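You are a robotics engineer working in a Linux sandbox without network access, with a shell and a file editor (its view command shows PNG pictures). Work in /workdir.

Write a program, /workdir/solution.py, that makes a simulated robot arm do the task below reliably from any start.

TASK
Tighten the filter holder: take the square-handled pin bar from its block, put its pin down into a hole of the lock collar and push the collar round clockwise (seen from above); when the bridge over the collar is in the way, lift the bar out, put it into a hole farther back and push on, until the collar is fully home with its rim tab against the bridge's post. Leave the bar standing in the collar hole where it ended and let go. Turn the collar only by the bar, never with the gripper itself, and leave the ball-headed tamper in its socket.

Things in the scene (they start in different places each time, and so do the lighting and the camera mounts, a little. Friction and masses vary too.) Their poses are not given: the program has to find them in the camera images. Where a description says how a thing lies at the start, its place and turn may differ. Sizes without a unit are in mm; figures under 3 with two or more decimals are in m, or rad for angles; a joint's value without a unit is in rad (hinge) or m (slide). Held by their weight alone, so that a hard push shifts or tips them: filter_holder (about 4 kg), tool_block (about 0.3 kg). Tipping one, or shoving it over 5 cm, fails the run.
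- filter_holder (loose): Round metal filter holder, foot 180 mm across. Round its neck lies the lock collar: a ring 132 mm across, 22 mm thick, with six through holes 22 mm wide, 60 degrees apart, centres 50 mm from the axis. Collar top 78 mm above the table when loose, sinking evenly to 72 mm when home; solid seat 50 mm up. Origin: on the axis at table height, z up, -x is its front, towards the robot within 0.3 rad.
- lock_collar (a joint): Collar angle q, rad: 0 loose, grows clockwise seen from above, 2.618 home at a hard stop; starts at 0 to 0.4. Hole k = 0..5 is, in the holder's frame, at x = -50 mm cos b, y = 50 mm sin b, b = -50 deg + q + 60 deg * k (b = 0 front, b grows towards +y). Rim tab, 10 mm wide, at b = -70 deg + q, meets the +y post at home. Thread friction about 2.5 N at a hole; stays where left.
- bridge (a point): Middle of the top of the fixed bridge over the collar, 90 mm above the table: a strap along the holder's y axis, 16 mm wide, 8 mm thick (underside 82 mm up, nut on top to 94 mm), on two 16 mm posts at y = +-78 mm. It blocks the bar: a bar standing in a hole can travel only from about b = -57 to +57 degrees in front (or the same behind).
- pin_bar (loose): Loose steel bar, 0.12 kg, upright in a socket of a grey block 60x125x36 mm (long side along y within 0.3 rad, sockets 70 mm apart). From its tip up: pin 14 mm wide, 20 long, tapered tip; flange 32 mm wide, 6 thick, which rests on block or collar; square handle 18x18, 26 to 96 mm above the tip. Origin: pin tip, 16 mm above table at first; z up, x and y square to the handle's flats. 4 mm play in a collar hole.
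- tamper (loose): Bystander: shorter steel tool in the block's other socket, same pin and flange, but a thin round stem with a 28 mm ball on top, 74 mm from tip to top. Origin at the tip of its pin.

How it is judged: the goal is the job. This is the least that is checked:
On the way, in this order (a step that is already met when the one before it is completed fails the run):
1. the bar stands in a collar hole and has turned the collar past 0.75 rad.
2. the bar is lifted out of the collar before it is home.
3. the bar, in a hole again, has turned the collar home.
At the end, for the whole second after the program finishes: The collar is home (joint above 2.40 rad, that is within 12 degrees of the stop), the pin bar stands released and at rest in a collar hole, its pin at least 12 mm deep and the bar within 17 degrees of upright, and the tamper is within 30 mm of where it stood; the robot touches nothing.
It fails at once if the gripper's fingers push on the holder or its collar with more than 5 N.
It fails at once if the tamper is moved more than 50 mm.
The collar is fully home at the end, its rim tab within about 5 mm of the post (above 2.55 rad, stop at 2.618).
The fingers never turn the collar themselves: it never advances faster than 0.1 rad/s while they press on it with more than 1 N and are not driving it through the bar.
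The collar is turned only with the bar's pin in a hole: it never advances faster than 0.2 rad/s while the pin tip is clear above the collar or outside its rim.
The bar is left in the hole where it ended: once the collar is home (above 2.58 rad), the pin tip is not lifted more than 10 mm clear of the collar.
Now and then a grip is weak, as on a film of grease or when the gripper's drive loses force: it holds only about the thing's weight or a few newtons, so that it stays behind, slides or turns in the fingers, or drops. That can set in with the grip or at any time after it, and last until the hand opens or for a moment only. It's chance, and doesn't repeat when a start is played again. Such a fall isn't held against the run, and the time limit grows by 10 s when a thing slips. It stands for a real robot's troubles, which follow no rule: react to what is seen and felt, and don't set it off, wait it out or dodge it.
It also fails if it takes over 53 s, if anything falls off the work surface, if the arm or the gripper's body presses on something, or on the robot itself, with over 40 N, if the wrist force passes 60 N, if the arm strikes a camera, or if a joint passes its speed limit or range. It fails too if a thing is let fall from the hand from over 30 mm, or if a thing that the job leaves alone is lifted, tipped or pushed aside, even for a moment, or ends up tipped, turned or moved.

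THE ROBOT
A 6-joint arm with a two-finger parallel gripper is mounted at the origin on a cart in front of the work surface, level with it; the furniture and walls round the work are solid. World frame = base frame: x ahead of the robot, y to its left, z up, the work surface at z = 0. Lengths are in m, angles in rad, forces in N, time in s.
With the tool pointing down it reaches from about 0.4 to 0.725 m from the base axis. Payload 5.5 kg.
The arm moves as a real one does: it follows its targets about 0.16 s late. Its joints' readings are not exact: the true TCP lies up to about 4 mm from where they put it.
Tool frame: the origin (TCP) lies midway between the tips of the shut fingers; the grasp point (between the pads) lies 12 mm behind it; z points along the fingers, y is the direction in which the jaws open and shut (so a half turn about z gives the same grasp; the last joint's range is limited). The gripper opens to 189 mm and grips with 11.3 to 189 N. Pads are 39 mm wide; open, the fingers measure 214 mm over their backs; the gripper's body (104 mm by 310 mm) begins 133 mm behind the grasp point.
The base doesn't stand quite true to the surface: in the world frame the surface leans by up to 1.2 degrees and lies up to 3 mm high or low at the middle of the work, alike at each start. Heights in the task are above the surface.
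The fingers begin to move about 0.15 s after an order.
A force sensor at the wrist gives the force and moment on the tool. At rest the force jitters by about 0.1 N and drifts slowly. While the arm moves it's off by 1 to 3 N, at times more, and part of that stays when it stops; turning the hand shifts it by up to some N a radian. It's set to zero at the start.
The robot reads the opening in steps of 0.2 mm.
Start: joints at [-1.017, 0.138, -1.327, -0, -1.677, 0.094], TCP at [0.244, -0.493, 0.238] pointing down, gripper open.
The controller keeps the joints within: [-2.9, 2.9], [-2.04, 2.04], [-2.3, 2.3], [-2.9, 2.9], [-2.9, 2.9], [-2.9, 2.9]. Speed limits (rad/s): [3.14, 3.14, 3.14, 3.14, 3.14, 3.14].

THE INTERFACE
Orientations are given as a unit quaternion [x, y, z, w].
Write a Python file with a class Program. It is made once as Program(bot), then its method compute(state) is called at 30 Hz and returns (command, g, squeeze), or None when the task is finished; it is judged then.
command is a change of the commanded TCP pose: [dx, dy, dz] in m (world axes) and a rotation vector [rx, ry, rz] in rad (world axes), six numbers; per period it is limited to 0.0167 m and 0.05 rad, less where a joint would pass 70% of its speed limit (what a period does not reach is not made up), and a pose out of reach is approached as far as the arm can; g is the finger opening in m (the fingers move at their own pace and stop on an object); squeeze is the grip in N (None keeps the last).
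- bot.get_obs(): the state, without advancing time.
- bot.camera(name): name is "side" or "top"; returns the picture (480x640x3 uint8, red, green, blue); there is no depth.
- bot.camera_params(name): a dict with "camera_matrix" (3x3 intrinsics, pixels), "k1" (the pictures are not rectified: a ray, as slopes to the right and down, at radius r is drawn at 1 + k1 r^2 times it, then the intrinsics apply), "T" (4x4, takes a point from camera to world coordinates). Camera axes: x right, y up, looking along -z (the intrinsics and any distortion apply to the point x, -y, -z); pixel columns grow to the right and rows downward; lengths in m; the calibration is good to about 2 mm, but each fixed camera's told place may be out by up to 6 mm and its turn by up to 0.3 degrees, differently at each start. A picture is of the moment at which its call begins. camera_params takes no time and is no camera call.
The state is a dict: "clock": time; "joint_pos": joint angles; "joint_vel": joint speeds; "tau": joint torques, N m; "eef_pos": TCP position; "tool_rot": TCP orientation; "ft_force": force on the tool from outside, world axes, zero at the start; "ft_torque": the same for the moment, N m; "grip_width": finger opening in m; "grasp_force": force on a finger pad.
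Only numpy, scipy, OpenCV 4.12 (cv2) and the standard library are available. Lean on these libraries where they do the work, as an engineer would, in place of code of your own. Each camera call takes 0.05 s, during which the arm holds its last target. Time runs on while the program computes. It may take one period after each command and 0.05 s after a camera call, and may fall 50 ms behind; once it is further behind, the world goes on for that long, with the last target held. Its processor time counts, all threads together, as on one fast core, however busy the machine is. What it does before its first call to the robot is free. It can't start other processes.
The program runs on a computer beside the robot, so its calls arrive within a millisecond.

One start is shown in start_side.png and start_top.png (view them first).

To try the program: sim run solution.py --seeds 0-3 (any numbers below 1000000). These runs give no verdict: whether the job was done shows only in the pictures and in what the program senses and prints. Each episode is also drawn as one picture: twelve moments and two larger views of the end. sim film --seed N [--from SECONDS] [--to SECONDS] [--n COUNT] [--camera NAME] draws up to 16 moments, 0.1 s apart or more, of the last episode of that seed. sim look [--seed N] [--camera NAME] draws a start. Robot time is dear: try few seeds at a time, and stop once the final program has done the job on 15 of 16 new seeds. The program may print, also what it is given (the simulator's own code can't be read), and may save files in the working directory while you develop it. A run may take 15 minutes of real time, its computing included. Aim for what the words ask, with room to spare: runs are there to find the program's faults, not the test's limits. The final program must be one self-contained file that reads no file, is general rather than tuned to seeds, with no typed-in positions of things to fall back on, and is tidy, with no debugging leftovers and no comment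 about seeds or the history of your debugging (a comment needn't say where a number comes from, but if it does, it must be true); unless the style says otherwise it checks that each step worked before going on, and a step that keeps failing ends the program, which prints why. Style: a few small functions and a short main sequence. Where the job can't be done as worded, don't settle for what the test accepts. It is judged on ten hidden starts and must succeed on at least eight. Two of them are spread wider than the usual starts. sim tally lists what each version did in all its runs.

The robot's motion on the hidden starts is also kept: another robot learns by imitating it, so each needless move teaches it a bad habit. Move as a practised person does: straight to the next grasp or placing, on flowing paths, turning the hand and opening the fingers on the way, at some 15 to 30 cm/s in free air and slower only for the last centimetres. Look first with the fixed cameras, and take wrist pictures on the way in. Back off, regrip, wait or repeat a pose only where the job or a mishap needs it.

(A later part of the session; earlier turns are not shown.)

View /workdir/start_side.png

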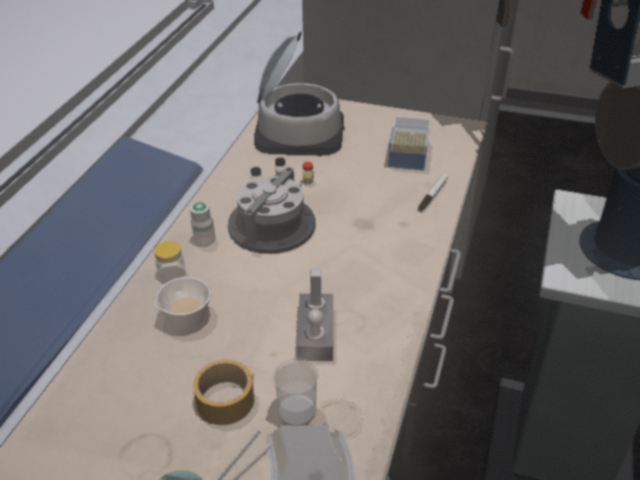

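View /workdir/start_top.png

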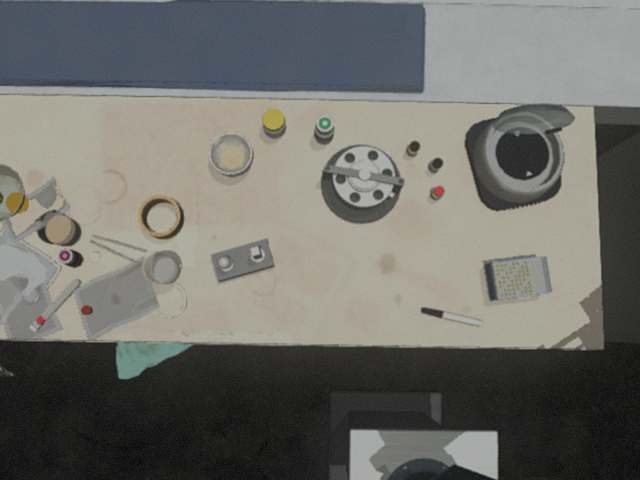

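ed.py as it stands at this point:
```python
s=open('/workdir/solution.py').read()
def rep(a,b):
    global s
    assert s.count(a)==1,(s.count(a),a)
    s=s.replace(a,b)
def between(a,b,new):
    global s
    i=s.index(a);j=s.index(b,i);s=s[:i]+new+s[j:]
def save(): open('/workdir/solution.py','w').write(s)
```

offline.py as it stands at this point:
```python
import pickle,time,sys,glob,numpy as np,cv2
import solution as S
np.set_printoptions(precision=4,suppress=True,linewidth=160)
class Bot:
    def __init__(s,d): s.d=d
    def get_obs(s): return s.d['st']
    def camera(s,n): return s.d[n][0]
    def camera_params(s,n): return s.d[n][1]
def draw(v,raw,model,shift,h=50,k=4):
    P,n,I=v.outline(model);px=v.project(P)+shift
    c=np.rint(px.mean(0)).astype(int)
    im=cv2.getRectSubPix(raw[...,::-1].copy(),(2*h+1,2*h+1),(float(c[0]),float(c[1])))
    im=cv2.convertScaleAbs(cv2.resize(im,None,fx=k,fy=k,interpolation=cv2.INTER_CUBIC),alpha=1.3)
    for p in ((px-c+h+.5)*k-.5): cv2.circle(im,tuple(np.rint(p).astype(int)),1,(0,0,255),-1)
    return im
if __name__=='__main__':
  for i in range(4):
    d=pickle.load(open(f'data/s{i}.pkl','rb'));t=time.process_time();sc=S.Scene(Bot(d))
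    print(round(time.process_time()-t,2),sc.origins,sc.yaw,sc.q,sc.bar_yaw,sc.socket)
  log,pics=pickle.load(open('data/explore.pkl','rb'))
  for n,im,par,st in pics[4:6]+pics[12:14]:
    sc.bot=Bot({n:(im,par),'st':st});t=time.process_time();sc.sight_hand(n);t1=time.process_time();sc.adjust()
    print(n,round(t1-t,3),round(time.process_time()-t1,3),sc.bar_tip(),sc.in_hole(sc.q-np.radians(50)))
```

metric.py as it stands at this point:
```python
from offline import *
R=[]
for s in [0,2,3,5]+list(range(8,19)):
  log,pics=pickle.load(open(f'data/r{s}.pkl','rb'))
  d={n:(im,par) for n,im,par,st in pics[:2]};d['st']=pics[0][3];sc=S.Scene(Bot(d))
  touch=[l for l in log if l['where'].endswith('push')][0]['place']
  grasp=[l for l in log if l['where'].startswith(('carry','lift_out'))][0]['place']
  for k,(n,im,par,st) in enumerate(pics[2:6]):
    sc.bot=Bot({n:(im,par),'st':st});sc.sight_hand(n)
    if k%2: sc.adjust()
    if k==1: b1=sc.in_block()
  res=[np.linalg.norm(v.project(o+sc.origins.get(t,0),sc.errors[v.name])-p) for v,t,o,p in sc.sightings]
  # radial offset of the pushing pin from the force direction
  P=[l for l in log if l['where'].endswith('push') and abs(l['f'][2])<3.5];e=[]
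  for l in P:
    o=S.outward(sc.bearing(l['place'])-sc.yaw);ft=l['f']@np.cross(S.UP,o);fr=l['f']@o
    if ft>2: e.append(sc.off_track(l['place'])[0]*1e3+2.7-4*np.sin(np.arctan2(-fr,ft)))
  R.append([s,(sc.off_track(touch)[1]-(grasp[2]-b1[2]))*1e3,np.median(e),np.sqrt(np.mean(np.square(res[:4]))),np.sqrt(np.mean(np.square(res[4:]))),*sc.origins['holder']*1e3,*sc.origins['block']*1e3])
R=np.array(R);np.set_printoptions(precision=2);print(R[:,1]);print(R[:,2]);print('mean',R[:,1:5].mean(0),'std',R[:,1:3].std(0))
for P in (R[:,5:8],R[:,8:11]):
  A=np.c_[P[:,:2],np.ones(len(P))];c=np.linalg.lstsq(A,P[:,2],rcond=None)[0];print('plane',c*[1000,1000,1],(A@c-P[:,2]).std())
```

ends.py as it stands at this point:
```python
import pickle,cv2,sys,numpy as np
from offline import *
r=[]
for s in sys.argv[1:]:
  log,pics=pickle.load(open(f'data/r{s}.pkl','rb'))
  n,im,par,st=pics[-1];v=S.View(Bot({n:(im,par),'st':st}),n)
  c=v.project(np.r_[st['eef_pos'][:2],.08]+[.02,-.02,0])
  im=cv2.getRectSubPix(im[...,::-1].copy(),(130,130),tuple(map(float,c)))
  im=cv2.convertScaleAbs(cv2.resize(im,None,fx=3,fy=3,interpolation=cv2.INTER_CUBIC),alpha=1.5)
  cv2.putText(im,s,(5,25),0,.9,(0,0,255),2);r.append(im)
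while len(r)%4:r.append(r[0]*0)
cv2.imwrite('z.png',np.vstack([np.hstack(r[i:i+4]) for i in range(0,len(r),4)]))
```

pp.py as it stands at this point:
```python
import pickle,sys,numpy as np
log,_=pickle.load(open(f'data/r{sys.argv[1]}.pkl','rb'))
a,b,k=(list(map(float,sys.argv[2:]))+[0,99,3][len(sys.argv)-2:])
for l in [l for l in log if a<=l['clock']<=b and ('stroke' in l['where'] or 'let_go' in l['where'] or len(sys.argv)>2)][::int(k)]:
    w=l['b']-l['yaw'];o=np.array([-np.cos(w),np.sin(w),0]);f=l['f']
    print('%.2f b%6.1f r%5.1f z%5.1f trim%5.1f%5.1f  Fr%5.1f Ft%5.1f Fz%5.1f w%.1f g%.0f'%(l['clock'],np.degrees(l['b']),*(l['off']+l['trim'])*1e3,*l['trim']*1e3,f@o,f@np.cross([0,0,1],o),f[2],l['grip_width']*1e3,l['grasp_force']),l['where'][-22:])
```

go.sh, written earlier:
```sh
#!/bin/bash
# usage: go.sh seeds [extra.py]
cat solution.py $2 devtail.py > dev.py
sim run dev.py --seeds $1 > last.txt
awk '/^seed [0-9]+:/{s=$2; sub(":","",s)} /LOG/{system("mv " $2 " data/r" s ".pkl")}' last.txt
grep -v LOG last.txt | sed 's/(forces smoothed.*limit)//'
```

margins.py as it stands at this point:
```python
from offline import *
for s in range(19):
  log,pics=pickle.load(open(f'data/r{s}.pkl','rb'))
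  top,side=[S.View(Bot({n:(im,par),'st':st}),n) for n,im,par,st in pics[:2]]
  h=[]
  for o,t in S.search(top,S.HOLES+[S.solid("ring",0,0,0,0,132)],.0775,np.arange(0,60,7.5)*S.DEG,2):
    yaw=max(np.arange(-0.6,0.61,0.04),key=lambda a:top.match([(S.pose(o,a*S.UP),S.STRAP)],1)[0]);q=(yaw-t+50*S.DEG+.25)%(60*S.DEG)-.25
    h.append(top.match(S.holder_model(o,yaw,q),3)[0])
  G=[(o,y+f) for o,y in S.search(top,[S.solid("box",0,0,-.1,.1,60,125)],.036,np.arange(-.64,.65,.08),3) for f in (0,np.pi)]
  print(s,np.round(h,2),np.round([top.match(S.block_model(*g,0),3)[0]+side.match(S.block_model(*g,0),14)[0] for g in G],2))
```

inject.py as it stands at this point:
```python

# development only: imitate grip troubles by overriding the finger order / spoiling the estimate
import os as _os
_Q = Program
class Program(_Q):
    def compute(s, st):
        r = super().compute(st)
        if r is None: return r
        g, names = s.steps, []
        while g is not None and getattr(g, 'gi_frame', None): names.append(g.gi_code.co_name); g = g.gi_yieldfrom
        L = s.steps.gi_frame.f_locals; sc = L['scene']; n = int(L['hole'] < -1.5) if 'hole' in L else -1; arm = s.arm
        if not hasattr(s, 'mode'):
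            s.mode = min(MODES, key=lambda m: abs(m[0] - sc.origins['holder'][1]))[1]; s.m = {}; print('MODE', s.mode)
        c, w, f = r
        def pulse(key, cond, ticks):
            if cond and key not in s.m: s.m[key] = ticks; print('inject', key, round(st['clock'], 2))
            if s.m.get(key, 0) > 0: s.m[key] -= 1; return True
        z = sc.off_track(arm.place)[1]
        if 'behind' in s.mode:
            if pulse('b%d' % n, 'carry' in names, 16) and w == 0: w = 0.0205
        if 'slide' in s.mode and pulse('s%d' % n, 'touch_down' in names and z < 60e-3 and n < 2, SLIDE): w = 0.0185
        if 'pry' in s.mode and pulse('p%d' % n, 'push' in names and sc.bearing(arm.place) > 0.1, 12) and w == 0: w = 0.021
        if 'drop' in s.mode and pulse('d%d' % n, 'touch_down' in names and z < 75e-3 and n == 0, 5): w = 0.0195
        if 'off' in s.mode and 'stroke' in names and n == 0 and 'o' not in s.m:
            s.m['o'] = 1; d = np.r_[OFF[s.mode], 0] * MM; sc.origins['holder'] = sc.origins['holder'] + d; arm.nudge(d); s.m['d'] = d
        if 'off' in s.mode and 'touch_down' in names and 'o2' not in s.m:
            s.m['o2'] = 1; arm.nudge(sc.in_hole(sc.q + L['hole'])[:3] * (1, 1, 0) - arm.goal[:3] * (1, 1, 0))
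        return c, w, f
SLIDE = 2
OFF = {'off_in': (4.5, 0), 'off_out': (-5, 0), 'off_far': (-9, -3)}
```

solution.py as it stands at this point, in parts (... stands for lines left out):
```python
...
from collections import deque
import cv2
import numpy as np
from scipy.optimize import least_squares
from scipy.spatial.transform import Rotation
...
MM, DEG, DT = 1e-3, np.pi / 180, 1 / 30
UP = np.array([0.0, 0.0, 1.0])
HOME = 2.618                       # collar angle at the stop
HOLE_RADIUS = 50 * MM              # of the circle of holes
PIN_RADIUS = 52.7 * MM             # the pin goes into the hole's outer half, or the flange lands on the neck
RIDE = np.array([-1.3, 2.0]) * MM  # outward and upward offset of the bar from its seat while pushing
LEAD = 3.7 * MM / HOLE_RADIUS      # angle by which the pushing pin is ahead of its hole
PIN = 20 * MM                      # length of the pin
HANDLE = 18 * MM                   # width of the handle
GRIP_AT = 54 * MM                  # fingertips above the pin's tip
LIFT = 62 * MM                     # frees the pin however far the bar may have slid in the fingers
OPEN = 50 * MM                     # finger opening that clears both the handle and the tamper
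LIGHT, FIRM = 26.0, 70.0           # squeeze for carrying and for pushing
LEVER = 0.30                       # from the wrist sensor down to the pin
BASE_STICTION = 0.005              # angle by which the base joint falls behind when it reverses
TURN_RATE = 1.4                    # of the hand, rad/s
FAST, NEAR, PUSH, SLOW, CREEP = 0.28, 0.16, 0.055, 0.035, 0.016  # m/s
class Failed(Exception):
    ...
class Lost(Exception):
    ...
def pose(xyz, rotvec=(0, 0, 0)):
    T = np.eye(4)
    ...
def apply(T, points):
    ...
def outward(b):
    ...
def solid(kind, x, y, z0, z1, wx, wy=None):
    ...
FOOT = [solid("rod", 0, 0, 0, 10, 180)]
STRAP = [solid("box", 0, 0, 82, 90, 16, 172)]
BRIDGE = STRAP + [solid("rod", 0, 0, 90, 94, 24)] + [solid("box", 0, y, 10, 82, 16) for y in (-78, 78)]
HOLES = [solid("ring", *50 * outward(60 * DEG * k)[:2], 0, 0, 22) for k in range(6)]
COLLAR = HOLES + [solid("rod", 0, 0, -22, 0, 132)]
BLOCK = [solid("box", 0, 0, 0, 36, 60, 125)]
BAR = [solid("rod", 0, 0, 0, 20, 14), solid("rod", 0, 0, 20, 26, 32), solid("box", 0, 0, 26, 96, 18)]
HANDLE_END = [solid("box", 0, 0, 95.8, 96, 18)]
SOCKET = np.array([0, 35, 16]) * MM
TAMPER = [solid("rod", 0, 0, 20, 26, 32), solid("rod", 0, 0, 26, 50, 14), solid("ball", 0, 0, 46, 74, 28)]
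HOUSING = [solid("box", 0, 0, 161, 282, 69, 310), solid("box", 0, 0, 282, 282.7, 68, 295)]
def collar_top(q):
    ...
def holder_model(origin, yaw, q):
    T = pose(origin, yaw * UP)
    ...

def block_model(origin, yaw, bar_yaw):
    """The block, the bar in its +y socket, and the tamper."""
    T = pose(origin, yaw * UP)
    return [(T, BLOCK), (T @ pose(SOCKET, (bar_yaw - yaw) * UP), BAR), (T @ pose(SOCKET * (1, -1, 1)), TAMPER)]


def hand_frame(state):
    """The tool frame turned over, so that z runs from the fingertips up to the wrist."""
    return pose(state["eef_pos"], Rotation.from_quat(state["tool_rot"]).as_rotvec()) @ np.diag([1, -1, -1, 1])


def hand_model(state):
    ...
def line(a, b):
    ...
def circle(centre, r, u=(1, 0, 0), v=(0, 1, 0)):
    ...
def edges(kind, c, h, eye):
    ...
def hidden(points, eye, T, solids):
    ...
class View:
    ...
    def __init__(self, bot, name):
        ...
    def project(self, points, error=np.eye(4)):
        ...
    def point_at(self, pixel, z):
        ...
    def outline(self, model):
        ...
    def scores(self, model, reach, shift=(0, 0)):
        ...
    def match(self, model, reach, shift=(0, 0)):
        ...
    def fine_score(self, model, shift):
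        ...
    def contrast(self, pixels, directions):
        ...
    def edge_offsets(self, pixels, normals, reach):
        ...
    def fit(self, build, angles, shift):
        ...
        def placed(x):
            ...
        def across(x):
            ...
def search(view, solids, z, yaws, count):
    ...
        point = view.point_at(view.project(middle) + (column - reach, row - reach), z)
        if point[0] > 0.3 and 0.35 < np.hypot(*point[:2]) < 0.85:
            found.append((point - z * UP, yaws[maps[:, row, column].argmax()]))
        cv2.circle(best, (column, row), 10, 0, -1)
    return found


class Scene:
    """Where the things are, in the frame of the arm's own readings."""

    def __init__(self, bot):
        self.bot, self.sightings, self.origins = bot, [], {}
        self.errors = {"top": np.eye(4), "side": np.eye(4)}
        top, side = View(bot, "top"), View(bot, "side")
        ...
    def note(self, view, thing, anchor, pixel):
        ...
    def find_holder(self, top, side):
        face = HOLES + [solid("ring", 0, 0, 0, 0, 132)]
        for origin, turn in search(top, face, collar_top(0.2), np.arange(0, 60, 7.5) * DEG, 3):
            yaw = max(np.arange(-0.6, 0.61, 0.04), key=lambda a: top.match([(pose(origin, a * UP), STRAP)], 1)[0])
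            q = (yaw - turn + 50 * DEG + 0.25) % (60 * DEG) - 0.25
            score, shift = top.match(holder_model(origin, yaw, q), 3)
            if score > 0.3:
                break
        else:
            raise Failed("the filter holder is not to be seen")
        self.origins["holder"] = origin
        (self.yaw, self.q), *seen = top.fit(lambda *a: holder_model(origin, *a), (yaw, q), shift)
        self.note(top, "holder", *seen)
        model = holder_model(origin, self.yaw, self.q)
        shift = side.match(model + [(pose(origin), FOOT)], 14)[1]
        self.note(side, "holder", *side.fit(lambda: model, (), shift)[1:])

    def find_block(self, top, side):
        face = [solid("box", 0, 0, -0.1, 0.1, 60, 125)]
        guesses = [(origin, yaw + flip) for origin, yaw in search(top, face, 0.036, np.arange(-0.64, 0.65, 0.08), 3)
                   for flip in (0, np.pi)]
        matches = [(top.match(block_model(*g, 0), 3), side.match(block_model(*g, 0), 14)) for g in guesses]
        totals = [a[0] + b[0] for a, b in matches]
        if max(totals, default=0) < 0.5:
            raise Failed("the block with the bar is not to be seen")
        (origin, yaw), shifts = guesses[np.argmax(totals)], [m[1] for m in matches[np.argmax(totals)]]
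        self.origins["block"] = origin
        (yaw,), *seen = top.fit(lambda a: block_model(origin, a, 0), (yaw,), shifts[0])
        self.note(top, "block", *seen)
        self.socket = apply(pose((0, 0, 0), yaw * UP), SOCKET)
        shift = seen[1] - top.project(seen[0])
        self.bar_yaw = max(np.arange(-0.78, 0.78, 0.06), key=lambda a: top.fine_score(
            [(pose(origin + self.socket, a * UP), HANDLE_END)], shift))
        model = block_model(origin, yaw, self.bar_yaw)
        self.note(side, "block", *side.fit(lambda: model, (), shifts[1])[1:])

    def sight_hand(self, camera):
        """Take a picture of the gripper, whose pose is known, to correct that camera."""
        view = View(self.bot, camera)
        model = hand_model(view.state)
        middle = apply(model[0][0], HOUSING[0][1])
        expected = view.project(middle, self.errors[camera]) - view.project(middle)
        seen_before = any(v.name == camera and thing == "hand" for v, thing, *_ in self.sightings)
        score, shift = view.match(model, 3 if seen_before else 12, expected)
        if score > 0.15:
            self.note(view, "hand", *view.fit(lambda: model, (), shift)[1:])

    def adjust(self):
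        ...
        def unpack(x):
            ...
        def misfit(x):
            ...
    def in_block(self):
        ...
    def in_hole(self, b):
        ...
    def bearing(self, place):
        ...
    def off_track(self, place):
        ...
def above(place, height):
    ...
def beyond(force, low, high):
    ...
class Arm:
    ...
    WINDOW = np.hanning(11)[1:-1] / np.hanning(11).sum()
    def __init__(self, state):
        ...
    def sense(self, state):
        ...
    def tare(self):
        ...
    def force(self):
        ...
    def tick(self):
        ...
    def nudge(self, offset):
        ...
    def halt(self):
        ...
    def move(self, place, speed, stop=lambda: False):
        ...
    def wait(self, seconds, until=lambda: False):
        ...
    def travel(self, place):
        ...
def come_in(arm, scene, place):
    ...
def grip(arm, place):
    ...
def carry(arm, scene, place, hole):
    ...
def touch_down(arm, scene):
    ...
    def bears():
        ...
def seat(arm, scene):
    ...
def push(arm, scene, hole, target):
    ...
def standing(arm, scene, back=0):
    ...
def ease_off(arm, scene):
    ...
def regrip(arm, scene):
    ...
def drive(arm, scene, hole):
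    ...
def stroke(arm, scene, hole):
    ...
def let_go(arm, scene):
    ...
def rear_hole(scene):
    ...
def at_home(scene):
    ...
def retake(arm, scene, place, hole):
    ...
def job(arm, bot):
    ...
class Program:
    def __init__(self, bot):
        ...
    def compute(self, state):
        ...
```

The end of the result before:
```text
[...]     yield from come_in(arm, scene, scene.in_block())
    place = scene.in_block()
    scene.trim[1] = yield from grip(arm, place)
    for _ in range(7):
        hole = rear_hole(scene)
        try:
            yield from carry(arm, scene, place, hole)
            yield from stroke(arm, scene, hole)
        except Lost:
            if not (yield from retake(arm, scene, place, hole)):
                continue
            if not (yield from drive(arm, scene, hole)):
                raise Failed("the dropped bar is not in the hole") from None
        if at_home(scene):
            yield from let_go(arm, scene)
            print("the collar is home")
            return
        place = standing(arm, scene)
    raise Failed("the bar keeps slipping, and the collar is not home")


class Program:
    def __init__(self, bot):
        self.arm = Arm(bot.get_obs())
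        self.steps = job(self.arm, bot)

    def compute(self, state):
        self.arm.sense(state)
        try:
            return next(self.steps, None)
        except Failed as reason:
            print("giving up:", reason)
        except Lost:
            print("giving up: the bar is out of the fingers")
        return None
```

```bash
cd /workdir; python3 - <<'E'
from ed import *
between('    def find_block','    def sight_hand','''    def find_block(self, top, side):
        face = [solid("box", 0, 0, -0.1, 0.1, 60, 125)]
        guesses = search(top, face, 0.036, np.arange(-0.64, 0.65, 0.08), 3)
        matches = [(top.match(bare_block(*g), 3), side.match(bare_block(*g), 14)) for g in guesses]
        totals = [a[0] + b[0] for a, b in matches]
        if max(totals, default=0) < 0.7:
            raise Failed("the block with the bar is not to be seen")
        (origin, yaw), (in_top, in_side) = guesses[np.argmax(totals)], matches[np.argmax(totals)]
        (yaw,), anchor, pixel = top.fit(lambda a: bare_block(origin, a), (yaw,), in_top[1])
        shifts = {top: pixel - top.project(anchor), side: in_side[1]}
        _, self.bar_yaw, yaw = max(rate_tools(shifts, origin, yaw + flip) for flip in (0, np.pi))
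        self.origins["block"], self.socket = origin, apply(pose((0, 0, 0), yaw * UP), SOCKET)
        model = block_model(origin, yaw, self.bar_yaw)
        for view, shift in shifts.items():
            self.note(view, "block", *view.fit(lambda: model, (), shift)[1:])

''')
rep('''def hand_frame(''','''def bare_block(origin, yaw):
    """The block and the two flanges, which look the same whichever socket holds the bar."""
    return [(pose(origin, yaw * UP), BLOCK + [solid("rod", 0, y, 36, 42, 32) for y in (-35, 35)])]


def hand_frame(''')
rep('''class Scene:''','''def rate_tools(shifts, origin, yaw):
    """How well a square handle fits in the block's +y socket and a ball in the other.

    shifts maps the top and the side view to the block's shift. Returns (score, the handle's yaw, yaw).
    """
    top = next(iter(shifts))
    tip = apply(pose(origin, yaw * UP), SOCKET)
    score, bar_yaw = max((top.fine_score([(pose(tip, a * UP), HANDLE_END)], shifts[top]), a)
                         for a in np.arange(-0.78, 0.78, 0.06))
    _, (bar, _), (tamper, _) = block_model(origin, yaw, bar_yaw)
    for view, shift in shifts.items():
        score += view.fine_score([(bar, BAR[2:])], shift) + view.fine_score([(tamper, TAMPER[2:])], shift)
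    return score, bar_yaw, yaw


class Scene:''')
rep('if score > 0.3:','if score > 0.35:')
save()
E
cat > margins.py <<'E'
from offline import *
rt=S.rate_tools;out=[]
def spy(*a):
    r=rt(*a);out.append(r);return r
S.rate_tools=spy
for s in range(19):
  log,pics=pickle.load(open(f'data/r{s}.pkl','rb'));out.clear()
  d={n:(im,par) for n,im,par,st in pics[:2]};d['st']=pics[0][3];t=time.process_time();sc=S.Scene(Bot(d));t=time.process_time()-t
  top,side=sc.sightings[0][0],sc.sightings[1][0]
  G=S.search(top,[S.solid("box",0,0,-.1,.1,60,125)],.036,np.arange(-.64,.65,.08),3)
  print(s,np.round([o[0] for o in out],2),round(sc.bar_yaw,2),np.round([top.match(S.bare_block(*g),3)[0]+side.match(S.bare_block(*g),14)[0] for g in G],2),round(t,2))
E
OMP_NUM_THREADS=1 python3 margins.py; python3 metric.py
```

```text
0 [1.6 0.8] -0.18 [1.17 0.66 0.63] 0.83
1 [0.83 1.4 ] -0.36 [1.14 0.67 0.67] 0.84
2 [1.72 0.71] -0.24 [1.24 1.06 0.72] 0.85
3 [1.82 0.77] 0.0 [1.2  0.72 0.66] 0.88
4 [0.99 1.66] -0.24 [1.24 0.68 0.6 ] 0.9
5 [2.28 0.94] -0.6 [1.24 0.77 0.62] 0.86
6 [1.92 0.71] -0.12 [1.19 0.67 0.57] 0.84
7 [0.97 1.78] 0.06 [1.21 0.68 0.68] 0.89
8 [2.   1.11] -0.6 [1.29 0.78 0.66] 0.81
9 [1.98 0.82] 0.06 [1.14 0.75 0.64] 0.84
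10 [0.64 1.73] -0.06 [1.22 0.66 0.57] 0.84
11 [1.09 1.68] -0.12 [1.28 0.72 0.67] 0.85
12 [0.83 1.91] 0.18 [1.47 0.77 0.71] 0.84
13 [0.69 1.89] 0.3 [1.36 0.69 0.5 ] 0.87
14 [0.85 1.84] -0.36 [1.3  0.55 0.62] 0.84
15 [0.52 2.02] 0.3 [1.18 0.7  0.64] 0.85
16 [0.68 1.47] 0.6 [1.26 0.72 0.69] 0.85
17 [0.79 1.66] 0.48 [1.34 0.65 0.65] 0.79
18 [0.63 1.67] -0.24 [1.35 0.71 0.84] 0.83
[-1.65 -0.23 -1.3  -0.24 -2.77 -2.41 -1.52  0.23 -0.76  0.17 -1.12  0.37  2.83 -1.98 -4.88]
[-0.47 -0.8  -1.13  2.15 -0.73 -0.65 -1.65 -0.93 -1.48 -1.02 -1.74 -1.14 -0.48  1.26 -1.23]
mean [-1.02 -0.67  0.16  0.4 ] std [1.69 1.02]
plane [  7.62   6.   -12.26] 0.5967594574116913
plane [-1.98  9.89 -5.21] 1.0653695173385573
```

```bash
cd /workdir; sed -i 's/max(totals, default=0) < 0.7:/max(totals, default=0) < 0.85:/' solution.py
python3 - <<'E'
s=open('/workdir/inject.py').read()
s=s.replace("        if 'off' in s.mode and 'stroke'","""        if 'soft' in s.mode and w == 0 and 'touch_down' in names and z < 14e-3 and arm.goal[2] > sc.in_hole(0)[2] - 8.5e-3: w = 0.0186
        if 'lose' in s.mode and pulse('l', 'stroke' in names and n == 0, 3): w = 0.02
        if 'off' in s.mode and 'stroke'""")
open('/workdir/inject.py','w').write(s)
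E
(cat inject.py; echo "MODES=[(.156,'behind'),(.206,'lose'),(.0,'soft'),(.03,'off_in')]") > inj1.py; ./go.sh 0,4,6,7 inj1.py | grep -v drawn;python3 ends.py 0 4 6 7; python3 pp.py 4 7 17 5
```

View /workdir/z.png

```text
seed 0: ran (22.49 s, 0.59 s of it while the program computed)
  peaks : {'wrist_N': 16.0, 'joint_speed': 0.47}
  printed:
    MODE behind
    inject b0 5.69
    the bar slipped out of the fingers: gripping it again
    inject b1 13.16
    the bar slipped out of the fingers: gripping it again
    the collar is home
seed 4: ran (18.65 s, 0.58 s of it while the program computed)
  peaks : {'wrist_N': 19.2, 'joint_speed': 0.48}
  printed:
    MODE off_in
    the collar is home
seed 6: ran (18.9 s, 0.67 s of it while the program computed)
  peaks : {'wrist_N': 13.79, 'joint_speed': 0.48}
  printed:
    MODE soft
    the collar is home
seed 7: ran (9.65 s, 0.62 s of it while the program computed)
  peaks : {'wrist_N': 5.24, 'joint_speed': 0.32}
  printed:
    MODE lose
    inject l 6.43
    the bar slipped out of the fingers: gripping it again
    giving up: the fingers closed to 4 mm, not on the handle
4 run
7.02 b  17.4 r 46.5 z 93.3 trim  0.0  0.7  Fr  0.0 Ft -0.1 Fz -0.8 w17.9 g26 carry/come_in/move
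7.18 b  -1.8 r 14.0 z 92.9 trim  0.0  0.7  Fr -0.6 Ft  0.5 Fz  0.1 w17.9 g26 carry/come_in/move
7.45 b -26.7 r  3.1 z 81.5 trim  0.0  0.7  Fr -1.0 Ft  0.4 Fz  1.0 w17.9 g26 stroke/move
7.62 b -28.5 r -1.0 z 62.8 trim  0.0  0.7  Fr -0.1 Ft -0.1 Fz -2.6 w17.9 g26 e/seat/touch_down/move
7.78 b -28.9 r -0.8 z 42.8 trim  0.0  0.7  Fr  0.2 Ft -0.2 Fz -3.0 w17.9 g26 e/seat/touch_down/move
7.95 b -29.0 r -0.3 z 31.3 trim  0.0  0.7  Fr  0.2 Ft -0.2 Fz -3.0 w17.9 g26 e/seat/touch_down/move
8.12 b -29.1 r -0.1 z 24.4 trim  0.0  0.7  Fr  0.2 Ft -0.2 Fz -2.5 w17.9 g26 e/seat/touch_down/move
8.28 b -29.2 r -0.1 z 18.2 trim  0.0  0.7  Fr  0.2 Ft -0.2 Fz -1.9 w17.9 g26 e/seat/touch_down/move
8.45 b -29.2 r -0.0 z 12.3 trim  0.0  0.7  Fr  0.2 Ft -0.2 Fz -2.5 w17.9 g26 e/seat/touch_down/move
8.62 b -29.2 r  0.0 z  7.6 trim  0.0  0.7  Fr  0.2 Ft -0.2 Fz -2.5 w17.9 g26 e/seat/touch_down/move
8.78 b -29.2 r -0.0 z  5.3 trim  0.0  0.7  Fr  3.9 Ft -0.2 Fz 15.1 w17.9 g26 stroke/seat/wait
8.95 b -29.2 r  0.1 z  5.2 trim  0.0  0.7  Fr  1.0 Ft  0.4 Fz 11.4 w17.9 g26 stroke/seat/wait
9.12 b -29.1 r  0.5 z  5.2 trim  0.0  0.7  Fr -1.9 Ft  0.7 Fz  7.7 w17.9 g26 stroke/seat/wait
9.28 b -29.3 r  0.7 z  5.5 trim  0.0  0.7  Fr -0.6 Ft -0.1 Fz  0.3 w17.9 g26 stroke/seat/wait
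9.45 b -29.4 r  2.3 z  6.5 trim  0.0  0.7  Fr  0.1 Ft -0.1 Fz -2.3 w17.9 g26 stroke/seat/wait
9.62 b -29.4 r  3.0 z  7.9 trim  0.0  0.7  Fr  0.3 Ft -0.2 Fz -1.5 w17.9 g26 e/seat/touch_down/move
9.78 b -29.5 r  3.0 z  7.9 trim  0.0  0.7  Fr  0.1 Ft -0.1 Fz -2.2 w17.9 g26 e/seat/touch_down/move
9.95 b -29.3 r  4.3 z  6.3 trim  0.0  0.7  Fr -1.0 Ft -0.2 Fz -2.3 w17.9 g26 e/seat/touch_down/move
10.12 b -29.4 r  3.5 z  4.2 trim  0.0  0.7  Fr  0.2 Ft -0.2 Fz -2.6 w17.9 g26 e/seat/touch_down/move
10.28 b -29.5 r  2.9 z  2.1 trim  0.0  0.7  Fr  0.2 Ft -0.2 Fz -2.2 w17.9 g26 e/seat/touch_down/move
10.45 b -29.5 r  2.6 z -0.4 trim  0.0  0.7  Fr  0.2 Ft -0.2 Fz -2.3 w17.9 g26 e/seat/touch_down/move
10.62 b -29.6 r  2.8 z -2.2 trim  2.7 -1.6  Fr  4.8 Ft  0.1 Fz 18.5 w17.9 g26 stroke/drive/push
10.78 b -27.4 r  2.8 z -1.1 trim  2.7 -1.6  Fr  0.1 Ft  0.8 Fz  1.2 w17.7 g70 stroke/drive/push
10.95 b -19.5 r  1.8 z -0.1 trim  2.7 -1.6  Fr -2.3 Ft  3.7 Fz -2.4 w17.7 g70 stroke/drive/push
11.12 b  -9.3 r  1.6 z  0.4 trim  2.7 -1.6  Fr -2.8 Ft  4.2 Fz -2.5 w17.7 g70 stroke/drive/push
11.28 b   1.2 r  1.5 z  0.5 trim  2.7 -1.6  Fr -3.5 Ft  4.3 Fz -1.9 w17.7 g70 stroke/drive/push
11.45 b  11.8 r  1.2 z  0.4 trim  2.7 -1.6  Fr -4.4 Ft  4.4 Fz -2.3 w17.7 g70 stroke/drive/push
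11.62 b  22.3 r  0.9 z  0.4 trim  2.7 -1.6  Fr -4.8 Ft  4.6 Fz -2.4 w17.7 g70 stroke/drive/push
11.78 b  32.9 r  0.5 z  0.3 trim  2.7 -1.6  Fr -4.5 Ft  4.7 Fz -2.3 w17.7 g70 stroke/drive/push
11.95 b  40.1 r  0.2 z  0.0 trim  2.7 -1.6  Fr -1.9 Ft  0.6 Fz  0.9 w17.9 g26 carry/move
12.12 b  38.1 r  1.0 z  1.1 trim  2.7 -1.6  Fr  0.5 Ft  0.8 Fz -4.7 w17.9 g26 carry/move
12.28 b  34.6 r  2.8 z 12.3 trim  2.7 -1.6  Fr -5.4 Ft -1.7 Fz -6.0 w17.9 g26 carry/move
12.45 b  35.1 r  2.5 z 39.6 trim  2.7 -1.6  Fr  0.1 Ft  0.0 Fz -1.2 w17.9 g26 carry/move
12.62 b  32.4 r  1.1 z 55.7 trim  2.7 -1.6  Fr  1.1 Ft  0.6 Fz -3.1 w17.9 g26 carry/move
12.78 b  23.7 r -4.6 z 61.9 trim  2.7 -1.6  Fr  0.2 Ft -0.1 Fz -1.3 w17.9 g26 carry/move
12.95 b   8.5 r -6.2 z 60.3 trim  2.7 -1.6  Fr  0.3 Ft  0.0 Fz -2.4 w17.9 g26 carry/move
13.12 b  -6.7 r -5.2 z 58.2 trim  2.7 -1.6  Fr  0.3 Ft -0.1 Fz -3.1 w17.9 g26 stroke/move
13.28 b -18.9 r -1.7 z 54.5 trim  2.7 -1.6  Fr  0.1 Ft  0.2 Fz  1.5 w17.9 g26 e/seat/touch_down/move
13.45 b -23.3 r  0.1 z 43.4 trim  2.7 -1.6  Fr -0.1 Ft -0.0 Fz  0.9 w17.9 g26 e/seat/touch_down/move
13.62 b -24.3 r  1.3 z 31.3 trim  2.7 -1.6  Fr -0.1 Ft -0.1 Fz -0.7 w17.9 g26 e/seat/touch_down/move
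13.78 b -24.8 r  2.0 z 23.9 trim  2.7 -1.6  Fr -0.1 Ft -0.1 Fz  0.0 w17.9 g26 e/seat/touch_down/move
13.95 b -25.1 r  2.1 z 18.0 trim  2.7 -1.6  Fr -0.1 Ft -0.1 Fz  0.1 w17.9 g26 e/seat/touch_down/move
14.12 b -25.1 r  2.0 z 11.8 trim  2.7 -1.6  Fr -1.7 Ft -3.2 Fz  1.0 w17.9 g26 e/seat/touch_down/move
14.28 b -25.1 r  2.2 z  6.0 trim  2.7 -1.6  Fr -2.8 Ft -3.3 Fz  0.5 w17.9 g26 e/seat/touch_down/move
14.45 b -25.1 r  2.4 z  2.6 trim  2.7 -1.6  Fr -3.0 Ft -3.3 Fz  1.0 w17.9 g26 e/seat/touch_down/move
14.62 b -25.1 r  2.4 z -0.3 trim  2.7 -1.6  Fr -2.9 Ft -3.3 Fz  1.3 w17.9 g26 e/seat/touch_down/move
14.78 b -24.8 r  2.4 z -2.0 trim  2.4 -1.3  Fr  1.0 Ft  0.5 Fz 14.9 w17.7 g70 stroke/drive/push
14.95 b -22.2 r  2.9 z -1.3 trim  2.4 -1.3  Fr -0.2 Ft  1.2 Fz  6.0 w17.7 g70 stroke/drive/push
15.12 b -14.3 r  1.8 z -0.2 trim  2.4 -1.3  Fr -2.3 Ft  3.9 Fz -0.5 w17.7 g70 stroke/drive/push
15.28 b  -4.1 r  1.5 z  0.5 trim  2.4 -1.3  Fr -2.2 Ft  4.0 Fz -0.3 w17.7 g70 stroke/drive/push
15.45 b   6.4 r  1.4 z  0.6 trim  2.4 -1.3  Fr -3.1 Ft  4.1 Fz  0.7 w17.7 g70 stroke/drive/push
15.62 b  17.0 r  1.1 z  0.6 trim  2.4 -1.3  Fr -4.6 Ft  4.2 Fz  0.2 w17.7 g70 stroke/drive/push
15.78 b  27.6 r  0.9 z  0.6 trim  2.4 -1.3  Fr -4.9 Ft  4.4 Fz  0.4 w17.7 g70 stroke/drive/push
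15.95 b  37.4 r  0.5 z  0.5 trim  2.4 -1.3  Fr -4.1 Ft  3.6 Fz -0.4 w17.7 g70 stroke/drive/push
16.12 b  41.6 r -0.0 z -0.1 trim  2.4 -1.3  Fr -1.7 Ft  6.2 Fz -1.5 w17.7 g70 let_go/ease_off/move
16.28 b  41.1 r  0.2 z -1.0 trim  2.4 -1.3  Fr -0.3 Ft  2.7 Fz 11.1 w17.7 g70 let_go/wait
16.45 b  40.9 r  0.3 z -2.0 trim  2.4 -1.3  Fr  0.2 Ft -0.1 Fz  0.5 w45.2 g0 let_go/move
16.62 b  39.8 r  0.8 z  0.9 trim  2.4 -1.3  Fr  0.3 Ft  0.1 Fz -3.3 w49.8 g0 let_go/move
16.78 b  39.6 r  0.5 z 22.9 trim  2.4 -1.3  Fr  0.1 Ft -0.2 Fz  0.9 w50.0 g0 let_go/wait
16.95 b  40.8 r -0.4 z 50.3 trim  2.4 -1.3  Fr  0.2 Ft -0.1 Fz  2.0 w50.0 g0 let_go/wait
```

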